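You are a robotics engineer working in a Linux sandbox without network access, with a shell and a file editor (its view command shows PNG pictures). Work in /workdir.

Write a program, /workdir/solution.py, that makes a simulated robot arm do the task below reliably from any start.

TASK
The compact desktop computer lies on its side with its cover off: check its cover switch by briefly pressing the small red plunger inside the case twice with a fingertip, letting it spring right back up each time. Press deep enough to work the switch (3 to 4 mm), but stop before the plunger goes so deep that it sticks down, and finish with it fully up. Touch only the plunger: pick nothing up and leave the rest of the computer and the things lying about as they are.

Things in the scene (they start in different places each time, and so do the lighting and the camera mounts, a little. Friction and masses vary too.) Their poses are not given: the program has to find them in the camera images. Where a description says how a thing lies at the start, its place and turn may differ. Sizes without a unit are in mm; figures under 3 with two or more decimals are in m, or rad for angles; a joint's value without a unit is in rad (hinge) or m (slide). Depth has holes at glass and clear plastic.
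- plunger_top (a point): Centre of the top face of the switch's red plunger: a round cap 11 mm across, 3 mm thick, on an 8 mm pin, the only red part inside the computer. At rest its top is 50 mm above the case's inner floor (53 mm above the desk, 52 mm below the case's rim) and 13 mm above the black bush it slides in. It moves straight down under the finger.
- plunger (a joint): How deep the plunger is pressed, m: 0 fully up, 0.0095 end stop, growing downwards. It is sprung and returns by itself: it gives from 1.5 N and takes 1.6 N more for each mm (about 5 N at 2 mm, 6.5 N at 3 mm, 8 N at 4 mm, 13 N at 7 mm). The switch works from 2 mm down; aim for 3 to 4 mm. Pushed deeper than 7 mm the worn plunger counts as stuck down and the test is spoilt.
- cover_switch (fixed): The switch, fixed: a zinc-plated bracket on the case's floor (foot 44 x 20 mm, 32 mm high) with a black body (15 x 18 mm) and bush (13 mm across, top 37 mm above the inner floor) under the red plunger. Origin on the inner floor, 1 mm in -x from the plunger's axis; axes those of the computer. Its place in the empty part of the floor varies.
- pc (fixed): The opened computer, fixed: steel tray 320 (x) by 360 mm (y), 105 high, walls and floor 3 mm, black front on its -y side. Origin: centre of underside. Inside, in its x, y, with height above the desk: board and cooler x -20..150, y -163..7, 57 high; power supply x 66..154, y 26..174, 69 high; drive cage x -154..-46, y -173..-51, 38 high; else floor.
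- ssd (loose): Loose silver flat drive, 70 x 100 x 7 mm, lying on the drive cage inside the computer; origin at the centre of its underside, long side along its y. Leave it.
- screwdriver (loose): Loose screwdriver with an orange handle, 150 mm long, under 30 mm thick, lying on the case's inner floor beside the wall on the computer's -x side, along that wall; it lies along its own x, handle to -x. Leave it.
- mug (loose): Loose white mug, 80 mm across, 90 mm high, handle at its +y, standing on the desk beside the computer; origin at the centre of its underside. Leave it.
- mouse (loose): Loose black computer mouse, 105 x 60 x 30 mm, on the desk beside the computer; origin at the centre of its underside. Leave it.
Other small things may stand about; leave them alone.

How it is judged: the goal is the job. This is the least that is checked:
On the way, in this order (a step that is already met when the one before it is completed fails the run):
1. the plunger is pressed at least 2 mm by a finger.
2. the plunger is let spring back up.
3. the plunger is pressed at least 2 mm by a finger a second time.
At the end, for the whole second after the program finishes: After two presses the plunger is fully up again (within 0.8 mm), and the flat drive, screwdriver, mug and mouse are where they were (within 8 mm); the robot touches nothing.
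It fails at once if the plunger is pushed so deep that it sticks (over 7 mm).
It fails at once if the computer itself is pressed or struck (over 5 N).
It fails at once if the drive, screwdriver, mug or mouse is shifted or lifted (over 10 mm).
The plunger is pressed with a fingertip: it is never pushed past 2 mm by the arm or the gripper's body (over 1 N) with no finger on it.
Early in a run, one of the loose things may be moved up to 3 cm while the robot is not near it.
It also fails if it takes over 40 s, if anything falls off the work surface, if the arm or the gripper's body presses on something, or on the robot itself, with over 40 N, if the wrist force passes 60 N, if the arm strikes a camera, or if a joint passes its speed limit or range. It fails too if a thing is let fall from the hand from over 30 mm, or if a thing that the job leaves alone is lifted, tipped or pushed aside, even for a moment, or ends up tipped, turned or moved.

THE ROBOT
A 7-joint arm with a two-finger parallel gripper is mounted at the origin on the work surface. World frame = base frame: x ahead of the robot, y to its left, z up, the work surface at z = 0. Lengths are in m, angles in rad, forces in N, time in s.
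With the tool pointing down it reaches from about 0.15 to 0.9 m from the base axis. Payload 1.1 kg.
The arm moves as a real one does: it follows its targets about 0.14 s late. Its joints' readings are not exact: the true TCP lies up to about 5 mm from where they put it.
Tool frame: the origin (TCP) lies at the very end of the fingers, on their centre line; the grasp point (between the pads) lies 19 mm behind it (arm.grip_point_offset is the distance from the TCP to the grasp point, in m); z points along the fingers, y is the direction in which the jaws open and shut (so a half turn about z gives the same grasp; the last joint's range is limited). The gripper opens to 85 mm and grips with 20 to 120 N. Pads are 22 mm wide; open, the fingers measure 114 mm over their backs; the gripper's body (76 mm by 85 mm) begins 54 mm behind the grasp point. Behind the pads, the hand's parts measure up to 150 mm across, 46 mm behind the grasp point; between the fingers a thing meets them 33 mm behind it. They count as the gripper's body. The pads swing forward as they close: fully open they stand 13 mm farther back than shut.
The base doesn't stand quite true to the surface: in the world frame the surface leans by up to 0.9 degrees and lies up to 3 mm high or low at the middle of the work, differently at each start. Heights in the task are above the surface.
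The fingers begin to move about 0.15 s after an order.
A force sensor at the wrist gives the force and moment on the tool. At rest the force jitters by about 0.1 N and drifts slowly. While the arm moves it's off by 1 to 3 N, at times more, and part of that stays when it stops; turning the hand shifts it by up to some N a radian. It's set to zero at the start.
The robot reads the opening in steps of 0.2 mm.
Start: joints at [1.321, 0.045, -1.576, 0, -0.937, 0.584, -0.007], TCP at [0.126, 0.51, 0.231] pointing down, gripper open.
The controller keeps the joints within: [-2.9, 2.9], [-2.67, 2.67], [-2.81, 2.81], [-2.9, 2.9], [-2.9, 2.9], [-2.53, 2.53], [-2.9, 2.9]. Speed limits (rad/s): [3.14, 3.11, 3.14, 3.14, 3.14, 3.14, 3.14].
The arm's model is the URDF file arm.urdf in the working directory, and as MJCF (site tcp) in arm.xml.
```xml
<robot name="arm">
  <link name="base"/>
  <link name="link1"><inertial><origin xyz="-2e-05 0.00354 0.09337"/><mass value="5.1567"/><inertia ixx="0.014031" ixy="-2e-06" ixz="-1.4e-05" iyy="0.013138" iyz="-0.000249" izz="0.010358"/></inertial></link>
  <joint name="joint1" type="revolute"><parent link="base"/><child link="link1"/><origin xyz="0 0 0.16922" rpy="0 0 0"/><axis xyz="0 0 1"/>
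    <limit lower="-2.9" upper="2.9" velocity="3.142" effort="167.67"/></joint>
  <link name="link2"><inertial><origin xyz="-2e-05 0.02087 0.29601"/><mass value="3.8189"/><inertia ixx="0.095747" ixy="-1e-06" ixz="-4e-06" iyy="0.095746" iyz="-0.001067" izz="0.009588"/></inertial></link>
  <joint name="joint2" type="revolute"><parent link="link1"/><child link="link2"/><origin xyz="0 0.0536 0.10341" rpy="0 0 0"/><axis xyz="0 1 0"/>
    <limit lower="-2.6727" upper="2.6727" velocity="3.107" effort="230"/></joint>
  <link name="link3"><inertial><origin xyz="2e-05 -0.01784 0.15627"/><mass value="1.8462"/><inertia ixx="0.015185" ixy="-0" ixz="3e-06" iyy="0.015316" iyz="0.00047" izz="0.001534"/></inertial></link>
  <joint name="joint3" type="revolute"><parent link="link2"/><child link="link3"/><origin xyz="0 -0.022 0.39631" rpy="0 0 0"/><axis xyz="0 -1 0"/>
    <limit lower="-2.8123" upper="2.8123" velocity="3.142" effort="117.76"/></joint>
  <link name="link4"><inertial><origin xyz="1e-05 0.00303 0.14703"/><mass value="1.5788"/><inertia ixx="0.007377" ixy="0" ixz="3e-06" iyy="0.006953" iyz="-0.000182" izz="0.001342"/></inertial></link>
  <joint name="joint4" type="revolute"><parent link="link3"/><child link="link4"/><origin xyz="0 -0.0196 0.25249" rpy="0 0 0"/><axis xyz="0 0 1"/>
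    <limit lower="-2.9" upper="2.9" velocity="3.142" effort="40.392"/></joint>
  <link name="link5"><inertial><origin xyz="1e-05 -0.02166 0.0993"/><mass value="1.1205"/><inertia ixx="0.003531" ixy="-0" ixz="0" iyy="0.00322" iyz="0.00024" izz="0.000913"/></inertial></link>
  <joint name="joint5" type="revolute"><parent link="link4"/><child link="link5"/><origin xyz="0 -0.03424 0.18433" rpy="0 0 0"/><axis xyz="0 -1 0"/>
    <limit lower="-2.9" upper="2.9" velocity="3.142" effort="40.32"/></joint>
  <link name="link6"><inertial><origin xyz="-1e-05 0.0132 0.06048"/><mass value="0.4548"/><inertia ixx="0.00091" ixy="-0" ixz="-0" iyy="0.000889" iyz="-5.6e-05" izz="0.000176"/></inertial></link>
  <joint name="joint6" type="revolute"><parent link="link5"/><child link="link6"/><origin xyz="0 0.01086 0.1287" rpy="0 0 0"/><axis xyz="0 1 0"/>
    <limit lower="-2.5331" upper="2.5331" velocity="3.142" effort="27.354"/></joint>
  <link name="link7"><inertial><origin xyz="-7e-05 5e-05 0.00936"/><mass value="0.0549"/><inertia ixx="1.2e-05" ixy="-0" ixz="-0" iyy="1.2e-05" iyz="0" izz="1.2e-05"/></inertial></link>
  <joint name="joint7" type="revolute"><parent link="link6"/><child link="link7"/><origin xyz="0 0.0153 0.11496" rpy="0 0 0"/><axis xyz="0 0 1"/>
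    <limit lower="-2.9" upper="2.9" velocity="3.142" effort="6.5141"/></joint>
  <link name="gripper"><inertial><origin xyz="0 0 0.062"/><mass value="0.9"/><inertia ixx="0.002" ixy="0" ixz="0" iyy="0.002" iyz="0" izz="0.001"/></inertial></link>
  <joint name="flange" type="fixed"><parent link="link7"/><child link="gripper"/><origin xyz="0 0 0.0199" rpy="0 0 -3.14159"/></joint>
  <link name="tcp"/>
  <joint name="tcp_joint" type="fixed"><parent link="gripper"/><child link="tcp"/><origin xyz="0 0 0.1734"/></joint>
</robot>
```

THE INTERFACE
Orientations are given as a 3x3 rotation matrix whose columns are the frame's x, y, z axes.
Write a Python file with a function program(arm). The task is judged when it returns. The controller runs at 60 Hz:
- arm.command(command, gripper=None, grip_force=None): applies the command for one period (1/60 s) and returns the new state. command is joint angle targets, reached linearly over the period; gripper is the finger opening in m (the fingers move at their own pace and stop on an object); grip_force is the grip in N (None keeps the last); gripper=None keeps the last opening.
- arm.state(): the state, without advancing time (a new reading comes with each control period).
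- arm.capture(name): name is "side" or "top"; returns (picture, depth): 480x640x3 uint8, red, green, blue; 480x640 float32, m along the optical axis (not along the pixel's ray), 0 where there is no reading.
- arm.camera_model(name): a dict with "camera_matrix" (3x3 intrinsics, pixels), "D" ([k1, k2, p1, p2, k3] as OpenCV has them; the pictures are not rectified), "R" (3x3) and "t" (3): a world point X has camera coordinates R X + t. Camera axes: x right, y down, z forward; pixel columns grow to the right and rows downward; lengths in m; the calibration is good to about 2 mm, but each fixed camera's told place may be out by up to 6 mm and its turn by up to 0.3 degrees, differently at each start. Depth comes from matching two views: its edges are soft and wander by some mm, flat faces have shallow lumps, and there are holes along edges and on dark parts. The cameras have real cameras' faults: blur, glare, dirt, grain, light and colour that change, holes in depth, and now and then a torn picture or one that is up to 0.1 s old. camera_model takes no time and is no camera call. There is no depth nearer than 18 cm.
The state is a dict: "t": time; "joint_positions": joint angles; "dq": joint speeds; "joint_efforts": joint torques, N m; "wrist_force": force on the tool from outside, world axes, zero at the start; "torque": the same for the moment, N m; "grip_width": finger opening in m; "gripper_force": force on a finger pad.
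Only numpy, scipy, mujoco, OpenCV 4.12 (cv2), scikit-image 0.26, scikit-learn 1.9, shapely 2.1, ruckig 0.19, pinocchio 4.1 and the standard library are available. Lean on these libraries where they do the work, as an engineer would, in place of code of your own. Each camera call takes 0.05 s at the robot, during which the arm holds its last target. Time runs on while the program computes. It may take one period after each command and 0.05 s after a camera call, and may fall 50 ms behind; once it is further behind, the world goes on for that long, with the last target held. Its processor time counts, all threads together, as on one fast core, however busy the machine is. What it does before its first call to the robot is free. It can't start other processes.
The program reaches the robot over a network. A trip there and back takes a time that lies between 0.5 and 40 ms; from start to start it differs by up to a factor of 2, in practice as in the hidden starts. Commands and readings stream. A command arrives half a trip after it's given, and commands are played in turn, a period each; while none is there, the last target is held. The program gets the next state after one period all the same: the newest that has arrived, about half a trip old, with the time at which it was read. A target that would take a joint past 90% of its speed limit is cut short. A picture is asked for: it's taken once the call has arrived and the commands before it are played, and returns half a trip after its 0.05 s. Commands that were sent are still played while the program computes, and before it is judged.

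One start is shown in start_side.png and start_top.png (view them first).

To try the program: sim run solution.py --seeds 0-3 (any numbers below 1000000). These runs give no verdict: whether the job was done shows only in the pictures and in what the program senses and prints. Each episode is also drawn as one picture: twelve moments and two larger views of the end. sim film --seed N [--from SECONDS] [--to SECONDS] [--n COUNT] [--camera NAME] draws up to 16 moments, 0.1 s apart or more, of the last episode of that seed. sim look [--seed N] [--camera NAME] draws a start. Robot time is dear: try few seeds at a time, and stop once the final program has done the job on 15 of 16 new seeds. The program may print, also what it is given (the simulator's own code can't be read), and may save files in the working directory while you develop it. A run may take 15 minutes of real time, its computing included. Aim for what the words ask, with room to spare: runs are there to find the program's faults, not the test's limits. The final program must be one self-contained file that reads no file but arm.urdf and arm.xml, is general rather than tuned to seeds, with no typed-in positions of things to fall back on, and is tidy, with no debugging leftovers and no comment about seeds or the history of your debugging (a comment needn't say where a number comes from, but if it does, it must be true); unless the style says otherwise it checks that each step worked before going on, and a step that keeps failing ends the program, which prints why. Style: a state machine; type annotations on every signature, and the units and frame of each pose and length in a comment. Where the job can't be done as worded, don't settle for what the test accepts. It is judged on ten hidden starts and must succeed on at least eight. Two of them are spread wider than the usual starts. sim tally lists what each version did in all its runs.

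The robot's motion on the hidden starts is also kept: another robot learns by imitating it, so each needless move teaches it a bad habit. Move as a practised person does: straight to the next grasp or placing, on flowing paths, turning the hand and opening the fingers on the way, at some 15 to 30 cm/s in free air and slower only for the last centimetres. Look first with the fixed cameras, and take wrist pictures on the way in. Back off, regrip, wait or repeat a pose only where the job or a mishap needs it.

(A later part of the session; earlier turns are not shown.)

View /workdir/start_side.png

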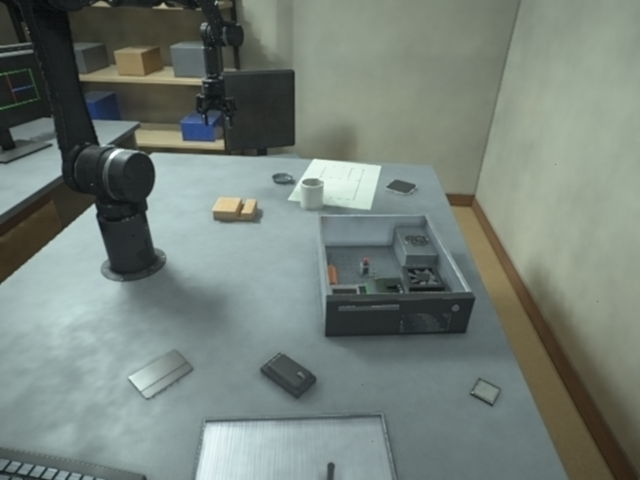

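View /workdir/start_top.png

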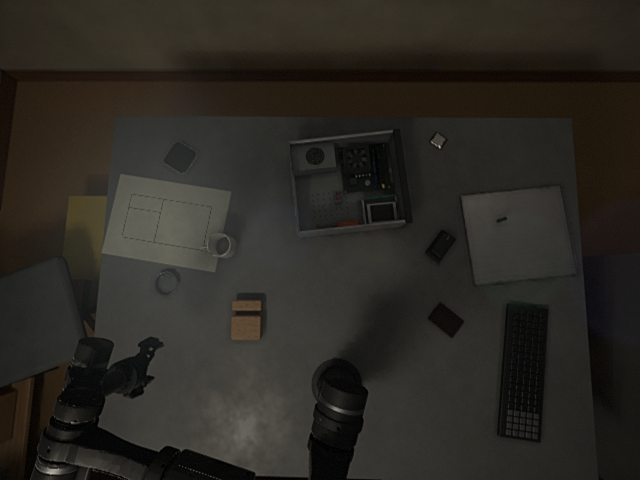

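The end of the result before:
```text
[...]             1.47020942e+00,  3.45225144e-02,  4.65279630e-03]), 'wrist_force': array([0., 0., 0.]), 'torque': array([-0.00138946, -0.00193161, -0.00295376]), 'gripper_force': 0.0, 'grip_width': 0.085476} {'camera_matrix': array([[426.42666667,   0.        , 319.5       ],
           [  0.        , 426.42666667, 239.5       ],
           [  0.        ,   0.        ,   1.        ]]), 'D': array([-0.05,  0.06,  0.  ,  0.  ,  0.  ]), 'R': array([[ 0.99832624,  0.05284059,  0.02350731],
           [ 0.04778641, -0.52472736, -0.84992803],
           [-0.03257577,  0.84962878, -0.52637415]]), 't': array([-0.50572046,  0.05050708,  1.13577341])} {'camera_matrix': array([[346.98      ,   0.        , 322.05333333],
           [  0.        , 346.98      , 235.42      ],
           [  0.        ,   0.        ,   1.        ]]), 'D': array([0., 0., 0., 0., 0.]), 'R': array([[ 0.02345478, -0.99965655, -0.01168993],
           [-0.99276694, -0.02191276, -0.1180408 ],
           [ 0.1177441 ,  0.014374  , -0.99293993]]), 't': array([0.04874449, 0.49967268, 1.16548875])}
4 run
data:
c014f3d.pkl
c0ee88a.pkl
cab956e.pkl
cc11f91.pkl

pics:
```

```bash
cd /workdir; cat > v.py <<'E'
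import numpy as np,pickle,glob,cv2
def cloud(m,dep):
    v,u=np.mgrid[:480,:640]
    n=cv2.undistortPoints(np.stack([u,v],-1).reshape(-1,1,2).astype(float),m['camera_matrix'],m['D']).reshape(480,640,2)
    P=np.dstack([n,np.ones((480,640))])*dep[...,None]
    return (P-m['t'])@m['R']
rows=[]
for f in sorted(glob.glob('data/c*.pkl')):
    d=pickle.load(open(f,'rb'));r=[]
    for c in('side','top'):
        m=d[c+'_m'];im,dep=d[c][0];P=cloud(m,dep)
        print(-m['R'].T@m['t'])
        p=m['camera_matrix']@(m['R']@[.62,0,.05]+m['t']);u,v=(p[:2]/p[2]).astype(int)
        s=np.s_[v-80:v+80,u-80:u+80]
        a=im[s][...,::-1].astype(float);a=np.clip(a*110/a.mean(),0,255).astype(np.uint8)
        z=cv2.applyColorMap(np.clip((P[s][...,2]+.01)/.13*255,0,255).astype(np.uint8),cv2.COLORMAP_TURBO);z[dep[s]==0]=0
        r+=[cv2.resize(x,None,fx=3,fy=3,interpolation=cv2.INTER_NEAREST) for x in(a,z)]
    rows.append(np.hstack(r))
cv2.imwrite('v.png',np.vstack(rows))
E
python v.py; sim look --seed 5; ls pics
```

View /workdir/v.png

```text
[ 0.56983925 -0.93826692  0.65237196]
[0.36919082 0.0274674  1.19659978]
[ 0.56369803 -0.92169228  0.68359904]
[0.35958526 0.05229019 1.21951731]
[ 0.57759027 -0.91790408  0.67216982]
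[0.36648357 0.0490306  1.2167802 ]
[ 0.53945914 -0.91176077  0.65265729]
[0.3576858  0.04292422 1.21681191]
picture: /workdir/pics/look_1.png
look_1.png
```

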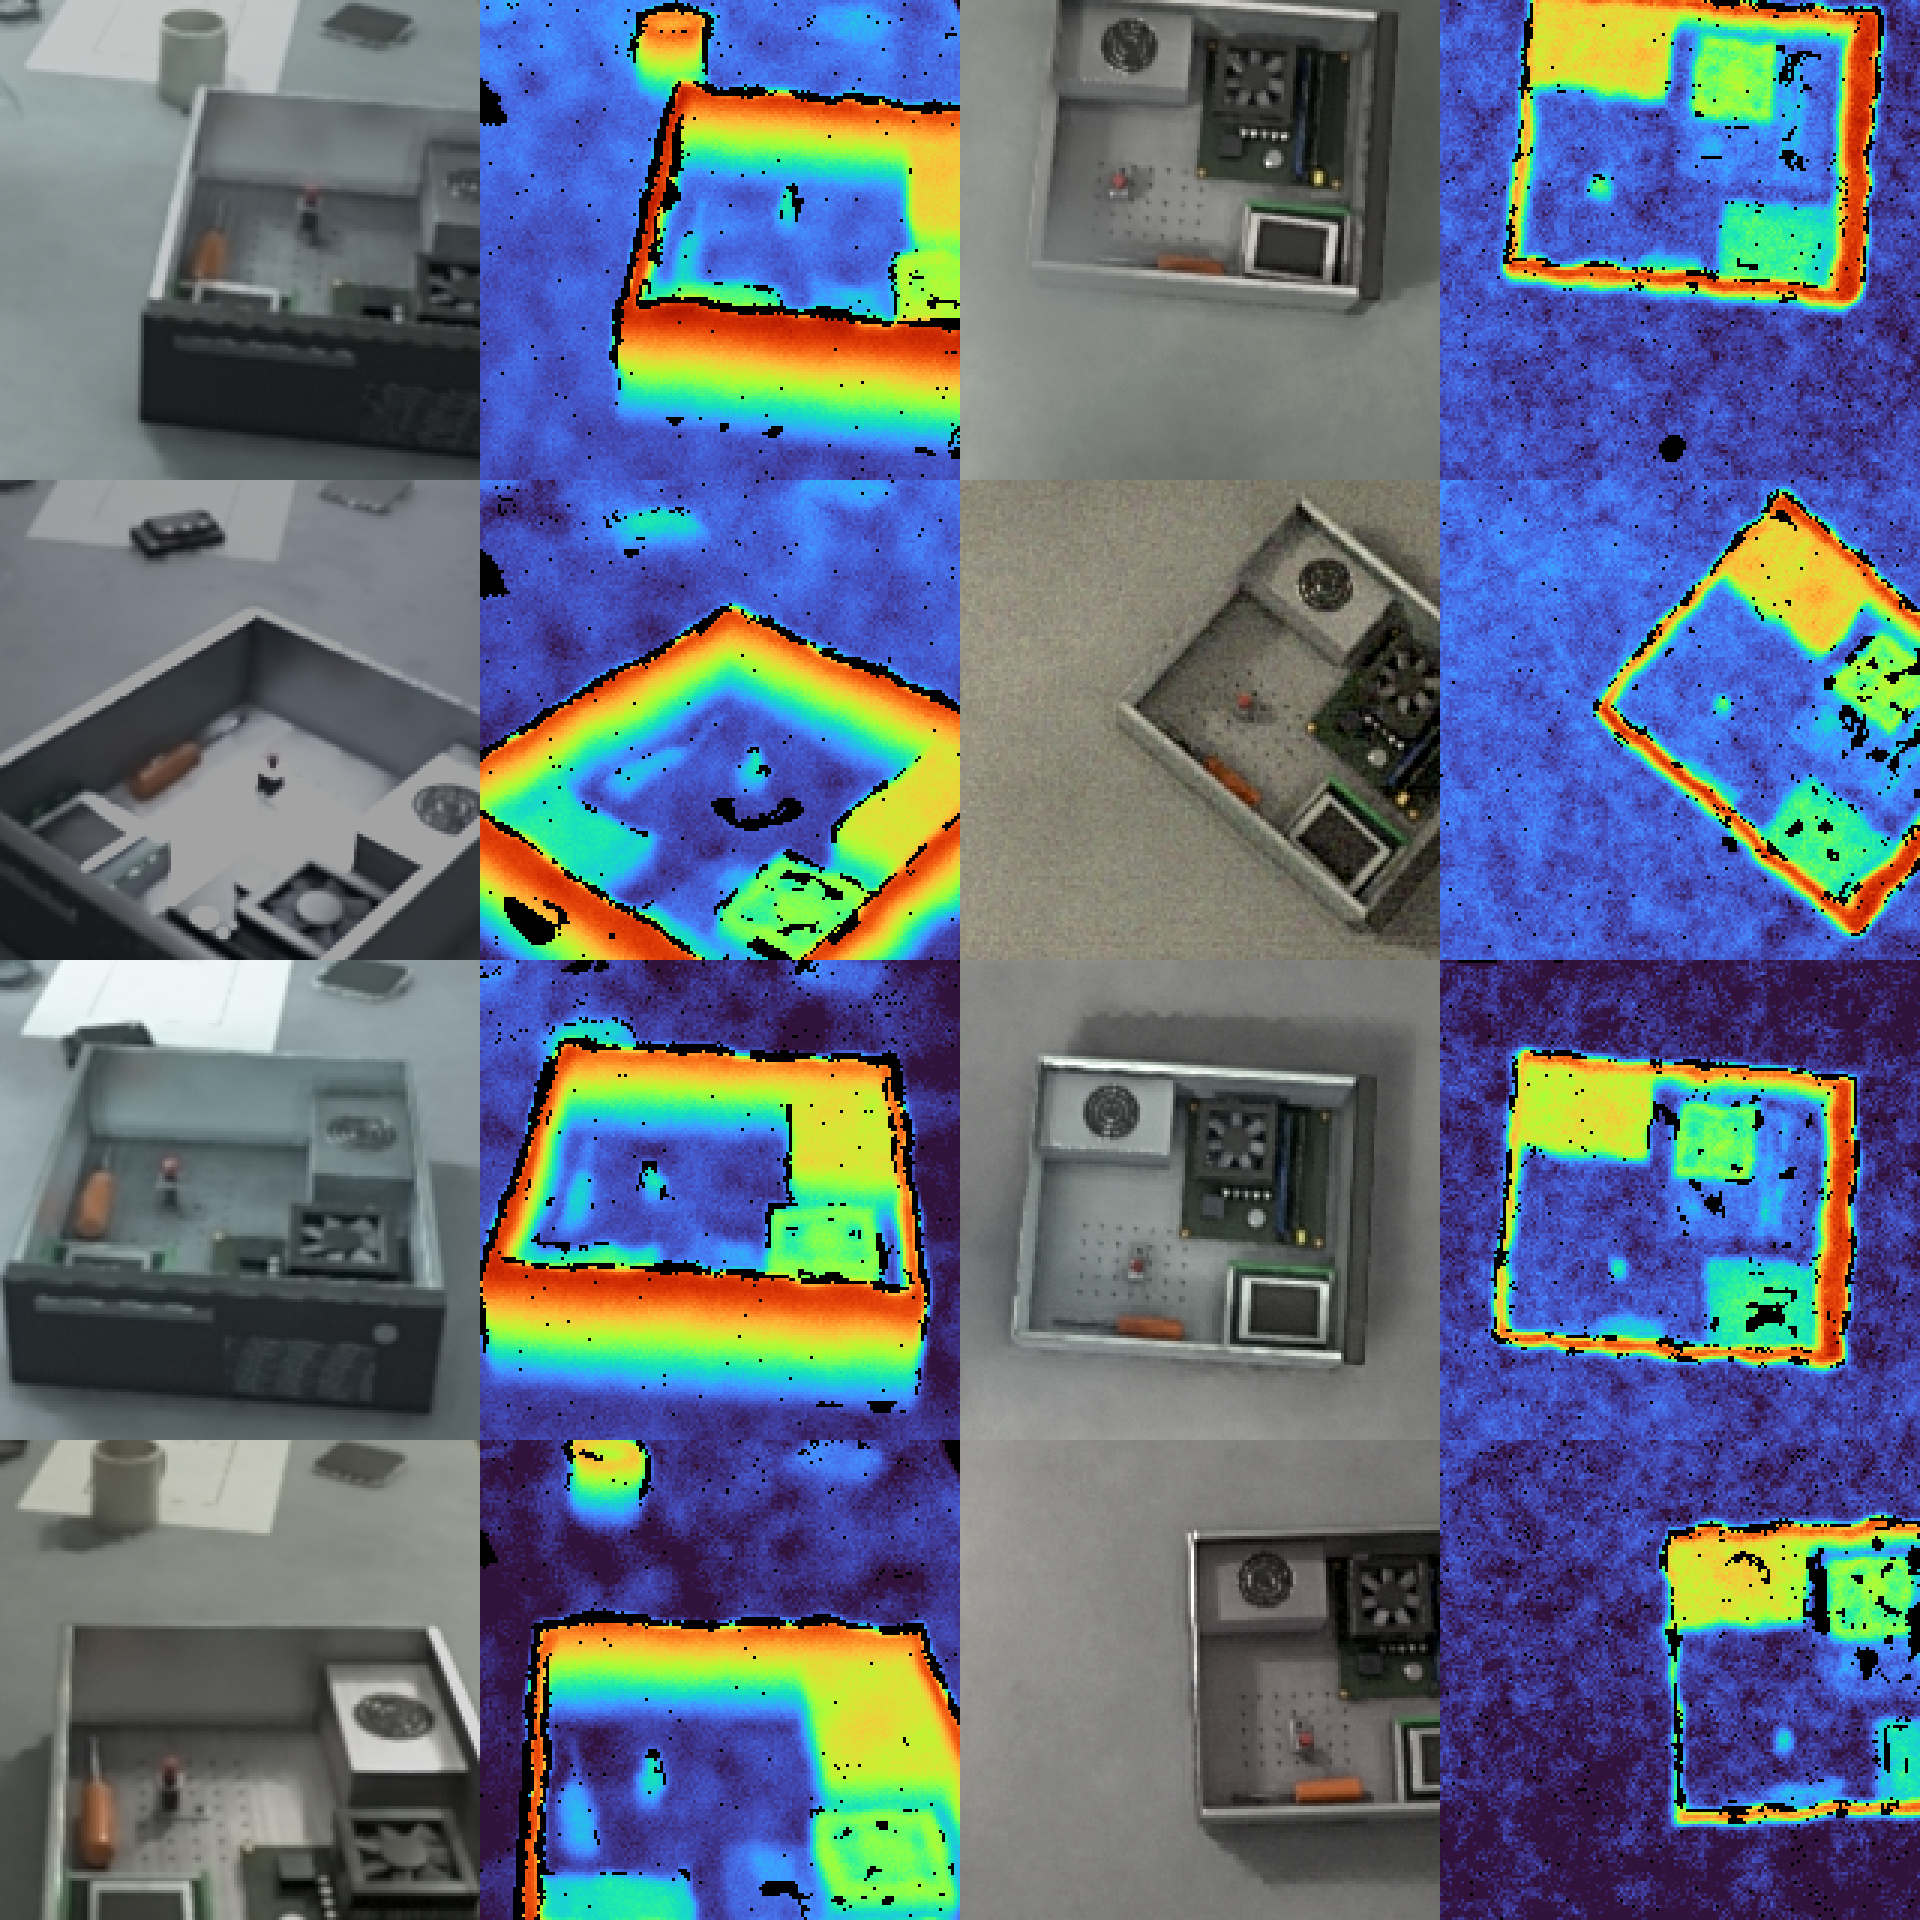

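```bash
cd /workdir; cat > perc.py <<'E'
from __future__ import annotations
from dataclasses import dataclass
from typing import Any
import cv2, numpy as np
from scipy.optimize import least_squares
from scipy import ndimage

CASE_HALF = np.array([0.160, 0.180])
RIM_HEIGHT = 0.105
CAP_HEIGHT = 0.053
CASE_PARTS = ((0.066, 0.154, 0.026, 0.174, 0.069), (-0.154, -0.046, -0.173, -0.051, 0.038), (-0.020,0.150,-0.163,0.007,0.025))

class Camera:
    def __init__(self, model):
        self.K=np.asarray(model['camera_matrix'],float); self.D=np.asarray(model['D'],float)
        self.R=np.asarray(model['R'],float); self.t=np.asarray(model['t'],float)
        self.centre=-self.R.T@self.t
    def rays(self,px):
        n=cv2.undistortPoints(np.asarray(px,float).reshape(-1,1,2),self.K,self.D).reshape(-1,2)
        return np.c_[n,np.ones(len(n))]@self.R
    def project(self,P):
        c=np.reshape(P,(-1,3))@self.R.T+self.t
        n=c[:,:2]/c[:,2:]; r2=(n**2).sum(1,keepdims=True)
        n=n*(1+self.D[0]*r2+self.D[1]*r2**2+self.D[4]*r2**3)
        return n*np.diag(self.K)[:2]+self.K[:2,2]
    def cloud(self,depth,step=2):
        v,u=np.nonzero(depth[::step,::step]>0); v=v*step;u=u*step
        return self.centre+self.rays(np.c_[u,v])*depth[v,u,None]
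def fit_desk(P):
    P=P[(np.abs(P[:,2])<0.025)&(np.hypot(P[:,0]-.5,P[:,1])<.5)]
    A=np.c_[P[:,:2],np.ones(len(P))]; keep=np.ones(len(P),bool)
    for tol in (.01,.006,.004,.004):
        c=np.linalg.lstsq(A[keep],P[keep,2],rcond=None)[0]; keep=np.abs(A@c-P[:,2])<tol
    return c
E
cat > t.py <<'E'
from perc import *
import pickle,glob
np.set_printoptions(precision=1,suppress=True)
rows=[]
for f in sorted(glob.glob('data/c*.pkl')):
    d=pickle.load(open(f,'rb'));r=[];print(f)
    guess=None
    for c in('top','side'):
        cam=Camera(d[c+'_m']);ims=np.array([x[0] for x in d[c]]).astype(float)
        pl=fit_desk(cam.cloud(d[c][0][1]))
        def hit(px,h=.053):
            ray=cam.rays(px);n=np.r_[-pl[:2],1];s=(pl[2]+h-n@cam.centre)/(ray@n);return cam.centre+s[:,None]*ray
        im=ims.mean(0);g=cv2.GaussianBlur(im,(0,0),.8)
        red=(g[...,0]-g[...,1]-1.5*np.abs(g[...,1]-g[...,2]))
        if guess is None:
            m=np.zeros_like(red);m[120:260,280:430]=1
        else:
            u,v=cam.project(guess)[0].astype(int);m=np.zeros_like(red);m[v-8:v+8,u-8:u+8]=1
        v,u=np.unravel_index(np.argmax(red*m),red.shape)
        s=np.s_[v-4:v+5,u-4:u+5];w=(im[...,0]-im[...,1])[s];w=w-np.median(w);w=np.maximum(w-.3*w.max(),0)
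        px=np.array(ndimage.center_of_mass(w))[::-1]+[u-4,v-4]
        p=hit(px)[0];guess=p
        print(c,'lean',np.degrees(pl[:2]).round(2).tolist(),'z',round(1e3*pl@[.55,0,1],1),p*1e3,im[v,u],px)
        for x in (ims[0],im):
            a=x[v-15:v+15,u-15:u+15,::-1];r.append(cv2.resize(np.clip(a*110/a.mean(),0,255).astype(np.uint8),None,fx=12,fy=12,interpolation=0))
    rows.append(np.hstack(r))
cv2.imwrite('v.png',np.vstack(rows))
E
python t.py
```

View /workdir/v.png

```text
data/c014f3d.pkl
top lean [0.05, 0.54] z 0.2 [690.1  95.2  54.2] [140.2  79.2  77. ] [303.5 184.9]
side lean [-0.27, 0.57] z 3.3 [683.5  84.   56.5] [101.2  81.2  83.8] [380.5 235.4]
data/c0ee88a.pkl
top lean [0.37, 0.56] z 3.8 [646.3 -46.   57. ] [92.  44.5 38.8] [346.3 199.1]
numpy/_core/fromnumeric.py:3860: RuntimeWarning: Mean of empty slice.
  return _methods._mean(a, axis=axis, dtype=dtype,
numpy/_core/_methods.py:144: RuntimeWarning: invalid value encountered in scalar divide
  ret = ret.dtype.type(ret / rcount)
Traceback (most recent call last):
  File "/workdir/t.py", line 20, in <module>
    s=np.s_[v-4:v+5,u-4:u+5];w=(im[...,0]-im[...,1])[s];w=w-np.median(w);w=np.maximum(w-.3*w.max(),0)
                                                                                           ~~~~~^^
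ValueError: zero-size array to reduction operation maximum which has no identity
```

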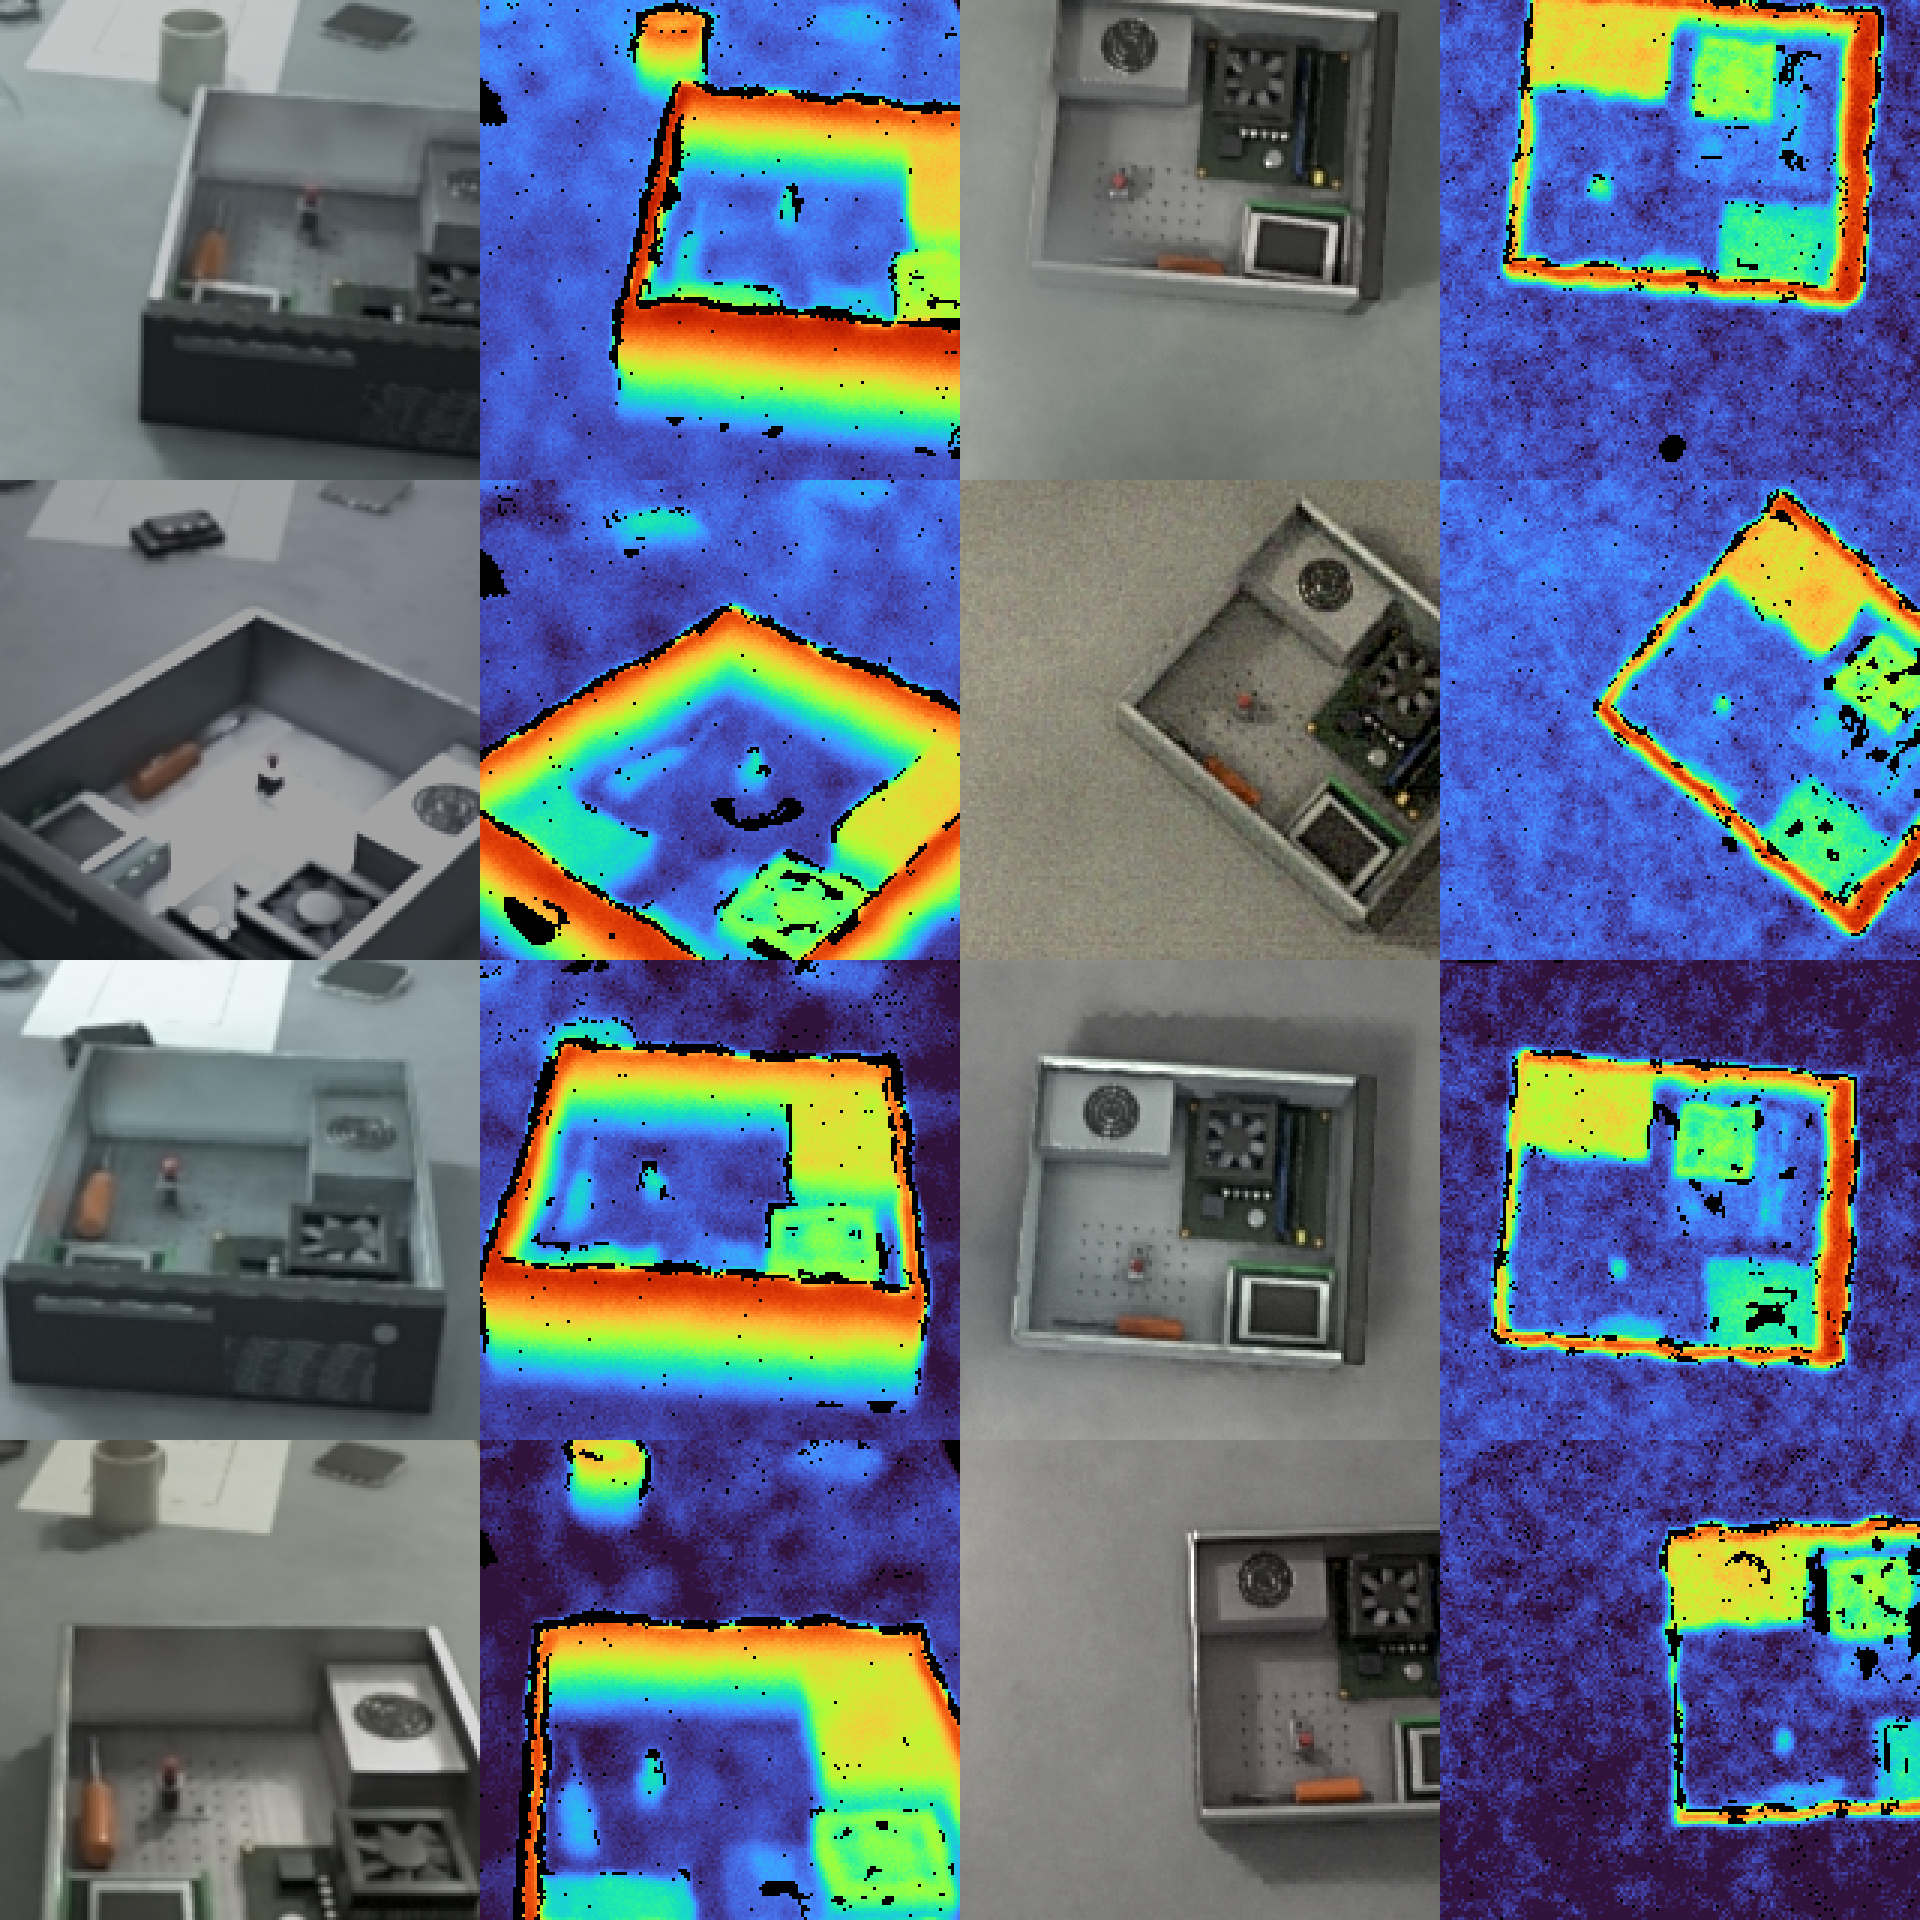

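```bash
cd /workdir; cat > perc.py <<'E'
from __future__ import annotations
from dataclasses import dataclass
from enum import Enum, auto
from typing import Any, Callable
import cv2
import mujoco
import numpy as np
from ruckig import InputParameter, Ruckig, Trajectory
from scipy import ndimage
from scipy.optimize import least_squares
from scipy.spatial.transform import Rotation

Array = np.ndarray
CASE_HALF = np.array([0.160, 0.180])
RIM_HEIGHT = 0.105
CAP_HEIGHT = 0.053
CASE_PARTS = ((0.066, 0.154, 0.026, 0.174, 0.069), (-0.154, -0.046, -0.173, -0.051, 0.038), (-0.020,0.150,-0.163,0.007,0.025))
class StepFailed(Exception):
    pass
def rot2(a):
    return np.array([[np.cos(a), -np.sin(a)], [np.sin(a), np.cos(a)]])

class View:
    def __init__(self, model, frames):
        self.K=np.asarray(model['camera_matrix'],float); self.D=np.asarray(model['D'],float)
        self.R=np.asarray(model['R'],float); self.t=np.asarray(model['t'],float)
        self.centre=-self.R.T@self.t
        self.picture=np.mean([f[0] for f in frames],axis=0,dtype=np.float32)
        self.points=self.cloud(frames[-1][1])
        self.desk=fit_desk(self.points)
    def rays(self,px):
        n=cv2.undistortPoints(np.asarray(px,float).reshape(-1,1,2),self.K,self.D).reshape(-1,2)
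        return np.c_[n,np.ones(len(n))]@self.R
    def project(self,P):
        c=np.reshape(P,(-1,3))@self.R.T+self.t
        n=c[:,:2]/c[:,2:]; r2=(n**2).sum(1,keepdims=True)
        n=n*(1+self.D[0]*r2+self.D[1]*r2**2+self.D[4]*r2**3)
        return n*np.diag(self.K)[:2]+self.K[:2,2]
    def cloud(self,depth,step=2):
        v,u=np.nonzero(depth[::step,::step]>0); v=v*step;u=u*step
        return self.centre+self.rays(np.c_[u,v])*depth[v,u,None]
    def height(self,P):
        return P[...,2]-P[...,:2]@self.desk[:2]-self.desk[2]
    def at_height(self,px,h):
        ray=self.rays(px); n=np.r_[-self.desk[:2],1]
        return self.centre+ray*((h-self.height(self.centre))/(ray@n))[:,None]
def fit_desk(P):
    P=P[(np.abs(P[:,2])<0.025)&(np.hypot(P[:,0]-.5,P[:,1])<.5)]
    A=np.c_[P[:,:2],np.ones(len(P))]; keep=np.ones(len(P),bool)
    for tol in (.01,.006,.004,.004):
        c=np.linalg.lstsq(A[keep],P[keep,2],rcond=None)[0]; keep=np.abs(A@c-P[:,2])<tol
    return c
def case_heights(xy):
    h=np.zeros(xy.shape[:-1],np.float32)
    x,y=xy[...,0],xy[...,1]
    for x0,x1,y0,y1,z in CASE_PARTS: h[(x>x0)&(x<x1)&(y>y0)&(y<y1)]=z
    h[np.abs((np.abs(xy)-CASE_HALF).max(-1))<.01]=RIM_HEIGHT
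    return h
def find_case(views):
    cell=.01; origin=np.array([-.2,-.9]); shape=(140,180)
    H=np.zeros(shape,np.float32)
    for v in views:
        h=v.height(v.points); ij=np.round((v.points[:,:2]-origin)/cell).astype(int)
        ok=(h<RIM_HEIGHT+.015)&((ij>=0)&(ij<shape)).all(1)
        np.maximum.at(H,tuple(ij[ok].T),h[ok].astype(np.float32))
    g=np.stack(np.mgrid[-26:27,-26:27],-1)*cell
    best=(-1,)
    for yaw in np.radians(np.arange(-180,180,4)):
        _,s,_,(j,i)=cv2.minMaxLoc(cv2.matchTemplate(H,case_heights(g@rot2(yaw)),cv2.TM_CCOEFF_NORMED))
        if s>best[0]: best=(s,*(origin+(np.array([i,j])+26)*cell),yaw)
    return best
E
cat > t.py <<'E'
from perc import *
import pickle,glob,time
np.set_printoptions(precision=1,suppress=True)
rows=[]
for f in sorted(glob.glob('data/c*.pkl')):
    d=pickle.load(open(f,'rb'));r=[];t=time.process_time()
    V=[View(d[c+'_m'],d[c][:3]) for c in('top','side')]
    t1=time.process_time();b=find_case(V);print(f,b,t1-t,time.process_time()-t1)
    g=np.stack(np.mgrid[-220:220,-220:220],-1)*.001
    for v in V:
        W=g@rot2(b[3]).T+b[1:3];W=np.dstack([W,W@v.desk[:2]+v.desk[2]+.053])
        m=v.project(W).reshape(440,440,2).astype(np.float32)
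        a=cv2.remap(v.picture,m,None,cv2.INTER_LINEAR)
        r.append(np.clip(a[...,::-1]*110/a.mean(),0,255).astype(np.uint8))
        a=a/a.mean((0,1))
        red=(a[...,0]-a[...,1]-1.*np.maximum(a[...,1]-a[...,2],0))
        r.append(cv2.applyColorMap(np.clip(red*300+30,0,255).astype(np.uint8),cv2.COLORMAP_TURBO))
    rows.append(np.hstack(r))
cv2.imwrite('v.png',np.vstack(rows))
E
python t.py
```

View /workdir/v.png

```text
data/c014f3d.pkl (0.6979498863220215, np.float64(0.72), np.float64(-0.010000000000000009), np.float64(-0.06981317007977318)) 0.025314959000000026 0.044627360999999977
data/c0ee88a.pkl (0.7008401155471802, np.float64(0.6300000000000001), np.float64(-0.14), np.float64(-0.6981317007977318)) 0.095065752 0.1763099400000001
data/cab956e.pkl (0.7324336171150208, np.float64(0.6100000000000001), np.float64(0.0), np.float64(-0.06981317007977318)) 0.08119008399999994 0.17663901500000012
data/cc11f91.pkl (0.7152070999145508, np.float64(0.6300000000000001), np.float64(-0.17000000000000004), np.float64(0.06981317007977318)) 0.08182572499999985 0.17587104399999998
```

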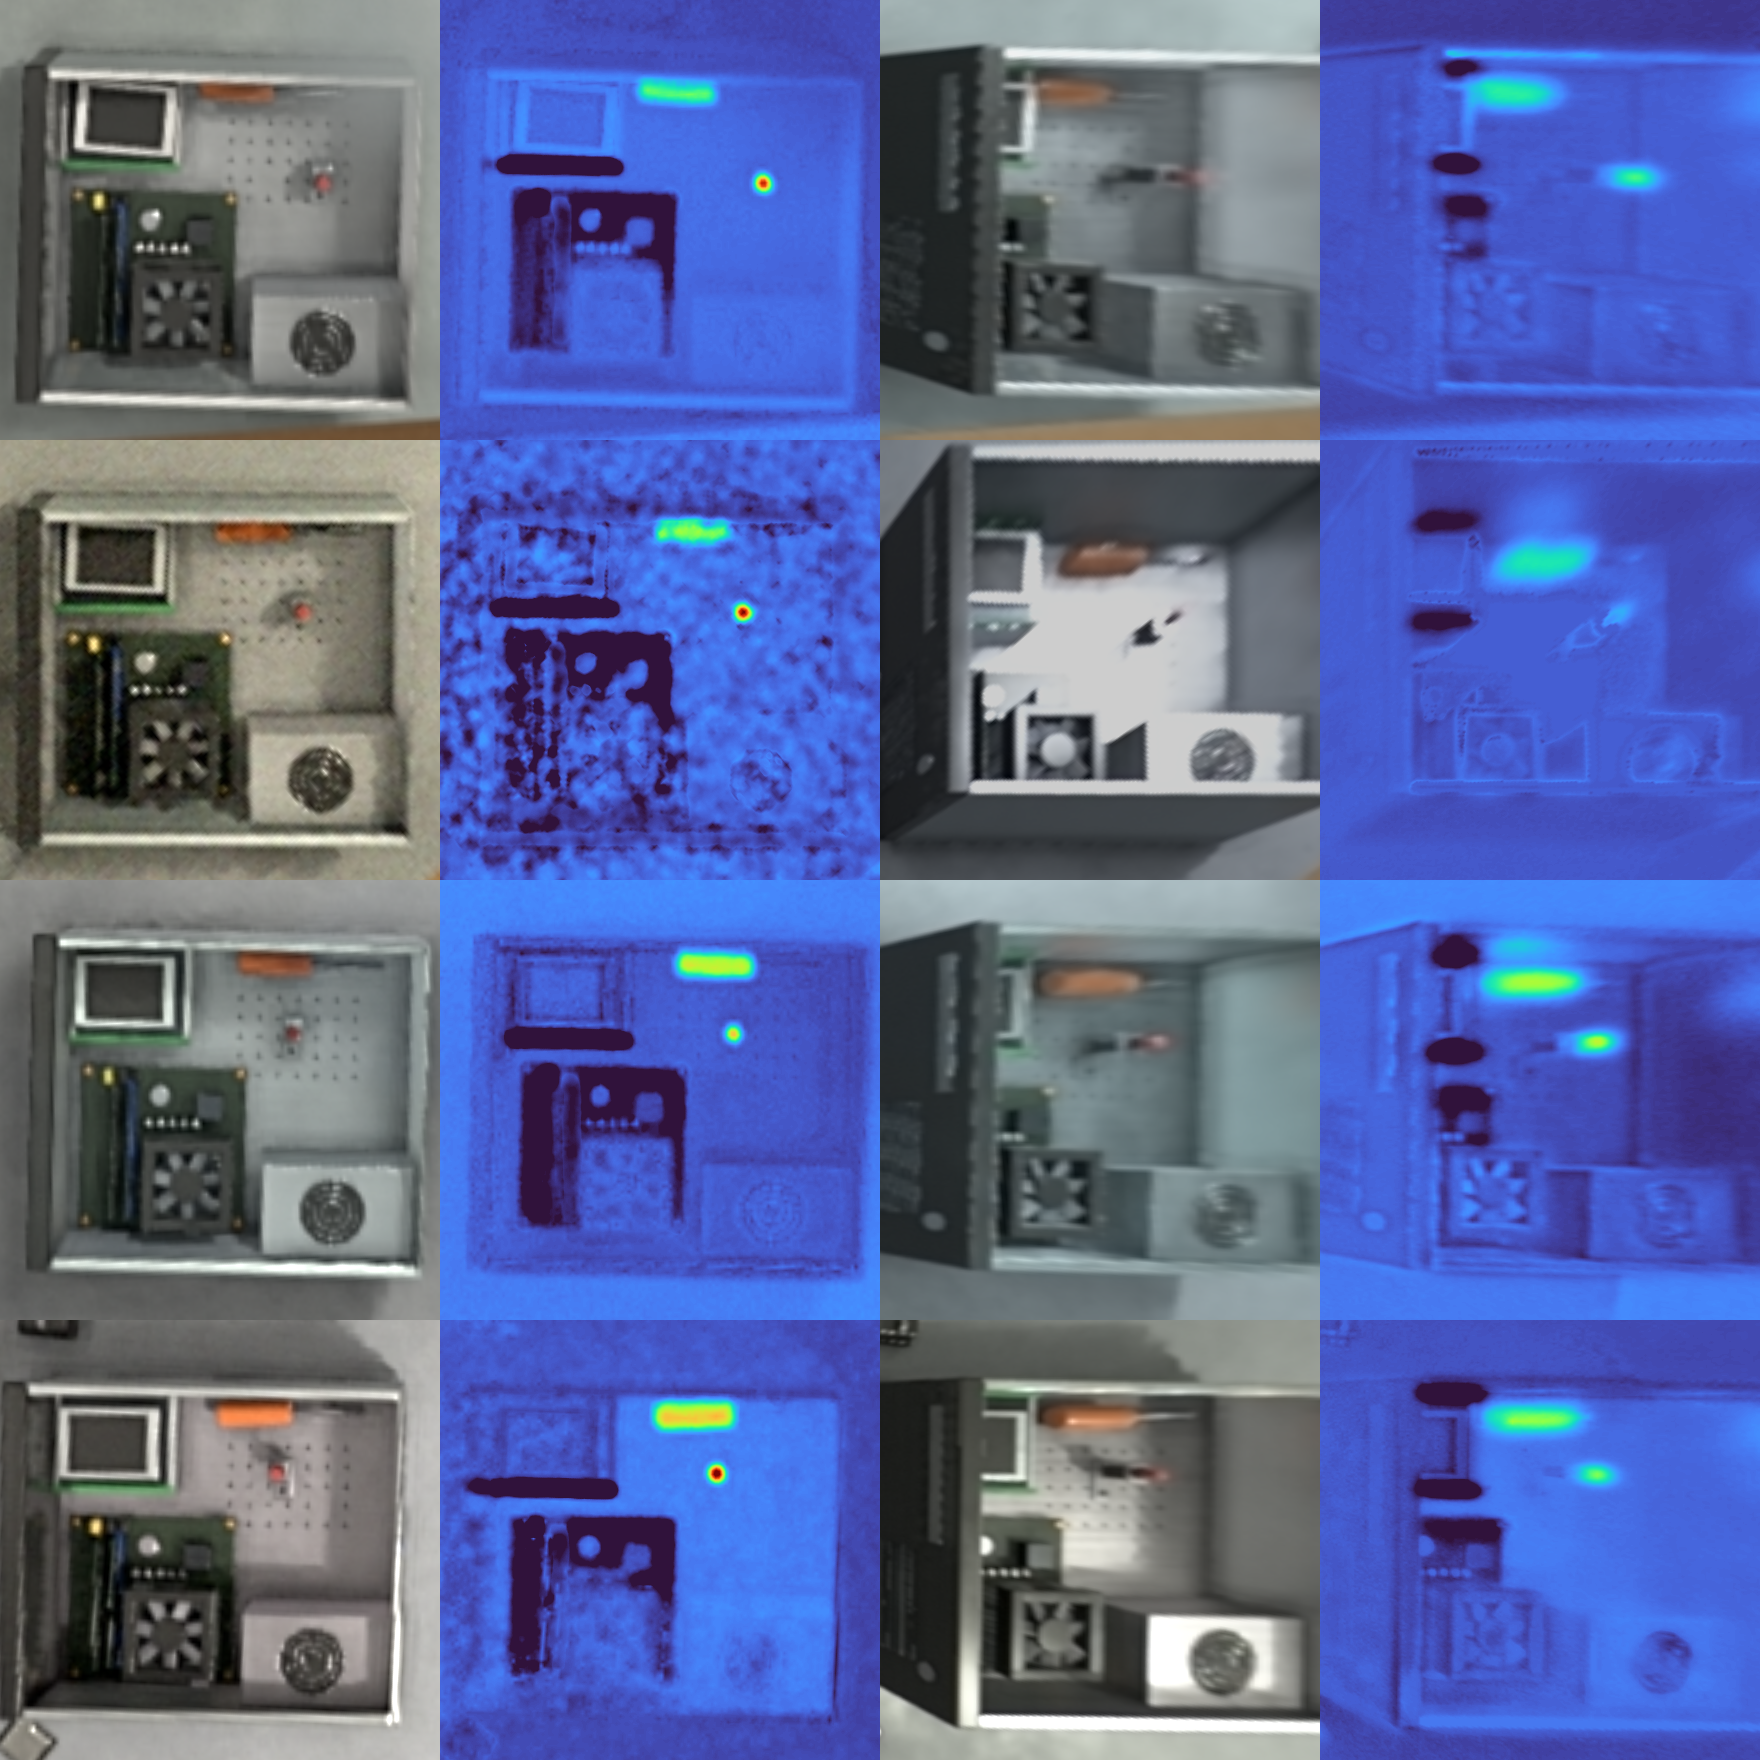

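```bash
cd /workdir; cat > motion.py <<'E'
DT=1/60
class Kin:
    def __init__(self):
        self.m=mujoco.MjModel.from_xml_path('arm.xml'); self.d=mujoco.MjData(self.m)
    def fk(self,q):
        self.d.qpos[:]=q; mujoco.mj_kinematics(self.m,self.d)
        return self.d.site_xpos[0].copy(), self.d.site_xmat[0].reshape(3,3).copy()
    def ik(self,q,p,R):
        q=q.copy(); J=np.zeros((6,7))
        for _ in range(10):
            p0,R0=self.fk(q); e=np.r_[p-p0,cv2.Rodrigues(R@R0.T)[0].ravel()]
            if np.abs(e).max()<1e-6: break
            mujoco.mj_comPos(self.m,self.d); mujoco.mj_jacSite(self.m,self.d,J[:3],J[3:],0)
            q+=J.T@np.linalg.solve(J@J.T+1e-5*np.eye(6),e)
        return q
def down(yaw):
    y=np.array([np.cos(yaw),np.sin(yaw),0]);z=np.array([0,0,-1.]);return np.c_[np.cross(y,z),y,z]
def profile(L,v,a,j,v0=0,v1=0):
    i=InputParameter(1);i.current_velocity=[v0];i.current_position=[0];i.target_position=[L];i.target_velocity=[v1];i.max_velocity=[v];i.max_acceleration=[a];i.max_jerk=[j]
    tr=Trajectory(1);Ruckig(1).calculate(i,tr)
    return np.array([tr.at_time(min(t,tr.duration))[0][0] for t in np.arange(DT,tr.duration+DT,DT)])
def program(arm):
    import pickle,hashlib
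    cv2.setNumThreads(1)
    k=Kin();s=arm.state();q=np.array(s['joint_positions']);log=[];D={}
    for c in('top','side'): D[c+'_m']=arm.camera_model(c);D[c]=[arm.capture(c) for _ in range(2)]
    V=[View(D[c+'_m'],D[c]) for c in('top','side')];b=find_case(V);v=V[0]
    g=np.stack(np.mgrid[-110:30,0:150],-1)*.001
    W=g@rot2(b[3]).T+b[1:3];W=np.dstack([W,W@v.desk[:2]+v.desk[2]+.053])
    a=cv2.remap(v.picture,v.project(W).reshape(140,150,2).astype(np.float32),None,cv2.INTER_LINEAR);a/=a.mean((0,1))
    red=cv2.GaussianBlur(a[...,0]-a[...,1]-np.maximum(a[...,1]-a[...,2],0),(0,0),3)
    P=W[np.unravel_index(red.argmax(),red.shape)]
    p0,R0=k.fk(q);y0=np.arctan2(R0[1,1],R0[0,1]);y1=b[3]+np.pi/2*JAW;y1=y1+np.pi*np.round((y0-1.3-y1)/np.pi)
    print(P,b,y0,y1)
    def go(p,R,ph):
        nonlocal q,s
        q=k.ik(q,p,R);s=arm.command(q,gripper=0.,grip_force=40);log.append((ph,p.copy(),q.copy(),s));return s
    H=P+[0,0,.025];u=np.linspace(0,1,400)[:,None]
    C=[p0,p0*.5+.5*np.r_[P[:2],.23],np.r_[P[:2],.24],np.r_[P[:2],.22],H]
    from math import comb
    B=sum(comb(4,i)*u**i*(1-u)**(4-i)*C[i] for i in range(5));S=np.r_[0,np.cumsum(np.linalg.norm(np.diff(B,axis=0),axis=1))]
    for x in profile(S[-1],.28,.45,2):
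        f=min(x/S[-1]/.8,1);f=f*f*(3-2*f)
        go(np.array([np.interp(x,S,B[:,i]) for i in range(3)]),down(y0+(y1-y0)*f),0)
    R=down(y1)
    for i in range(30):go(H,R,1)
    D['hs']=s
    for c in('side','top'):D['h'+c]=[arm.capture(c) for _ in range(2)]
    for i in range(20):go(H,R,1)
    p=H.copy()
    for n in range(2):
        f0=np.mean([l[3]['wrist_force'][2] for l in log[-10:]])
        while p[2]>P[2]-.012:
            f=s['wrist_force'][2]-f0
            if f>(5 if n==0 else 4):break
            p[2]-=DT*(.006 if n==0 else .012);go(p,R,2)
        for i in range(40):go(p,R,3)
        D['p%d'%n]=arm.capture('side');D['ps%d'%n]=s
        for i in range(30):p[2]+=.0004;go(p,R,4)
        for i in range(40):go(p,R,5)
    D['log']=log;D['P']=P
    h=hashlib.md5(np.array(D['top_m']['t']).tobytes()).hexdigest()[:6];pickle.dump(D,open(f'data/e{h}.pkl','wb'));print(h,q)
E
(cat perc.py motion.py; echo JAW=1) > exp.py; sim run exp.py --seeds 1-2;(cat perc.py motion.py; echo JAW=0) > exp.py; sim run exp.py --seeds 3
cat > p.py <<'E'
from exp import *
import pickle,glob
import matplotlib
E
python -c "import matplotlib"; ls pics
```

```text
seed 1: ran (15.02 s, 0.05 s of it while the program computed)
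  peaks (forces smoothed over 0.04 s; joint_speed as a share of its limit): {'wrist_N': 6.65, 'joint_speed': 0.2}
  printed:
    [0.54825543 0.07749586 0.05095496] (0.7073464393615723, np.float64(0.6100000000000001), np.float64(0.0), np.float64(-0.06981317007977318)) -0.24178605321622754 -1.6406094968746698
    ab956e [ 1.33340814e-01  2.54529207e-01 -1.70669939e+00 -1.16149203e-06
     -7.81715514e-01  3.98649600e-01  2.03152444e-01]
seed 2: ran (16.49 s, 0.05 s of it while the program computed)
  peaks (forces smoothed over 0.04 s; joint_speed as a share of its limit): {'wrist_N': 6.5, 'joint_speed': 0.2}
  printed:
    [ 0.64658124 -0.04556451  0.05701153] (0.7109404802322388, np.float64(0.6300000000000001), np.float64(-0.14), np.float64(-0.6981317007977318)) -0.24178322987521175 -2.2689280275926285
    0ee88a [-7.64005248e-02  4.55356518e-01 -1.45113968e+00 -1.29041733e-06
     -7.37365009e-01  4.97731046e-01  6.21729891e-01]
seed 1 drawn, picture: /workdir/pics/film_6_1.png
seed 2 drawn, picture: /workdir/pics/film_6_2.png
2 run
seed 3: ran (14.95 s)
  peaks (forces smoothed over 0.04 s; joint_speed as a share of its limit): {'wrist_N': 6.6, 'joint_speed': 0.3}
  printed:
    [ 0.55925685 -0.1188101   0.04623665] (0.7107093930244446, np.float64(0.6300000000000001), np.float64(-0.17000000000000004), np.float64(0.06981317007977318)) -0.24181032066805372 -3.07177948351002
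    c11f91 [-2.16185935e-01  2.94615839e-01 -1.66118634e+00 -1.65013159e-06
     -7.71528682e-01  4.14261738e-01  1.28479618e+00]
seed 3 drawn, picture: /workdir/pics/film_7_3.png
1 run
film_6_1.png
film_6_2.png
film_7_3.png
look_1.png
Traceback (most recent call last):
  File "<string>", line 1, in <module>
    import matplotlib
ModuleNotFoundError: No module named 'matplotlib'
```

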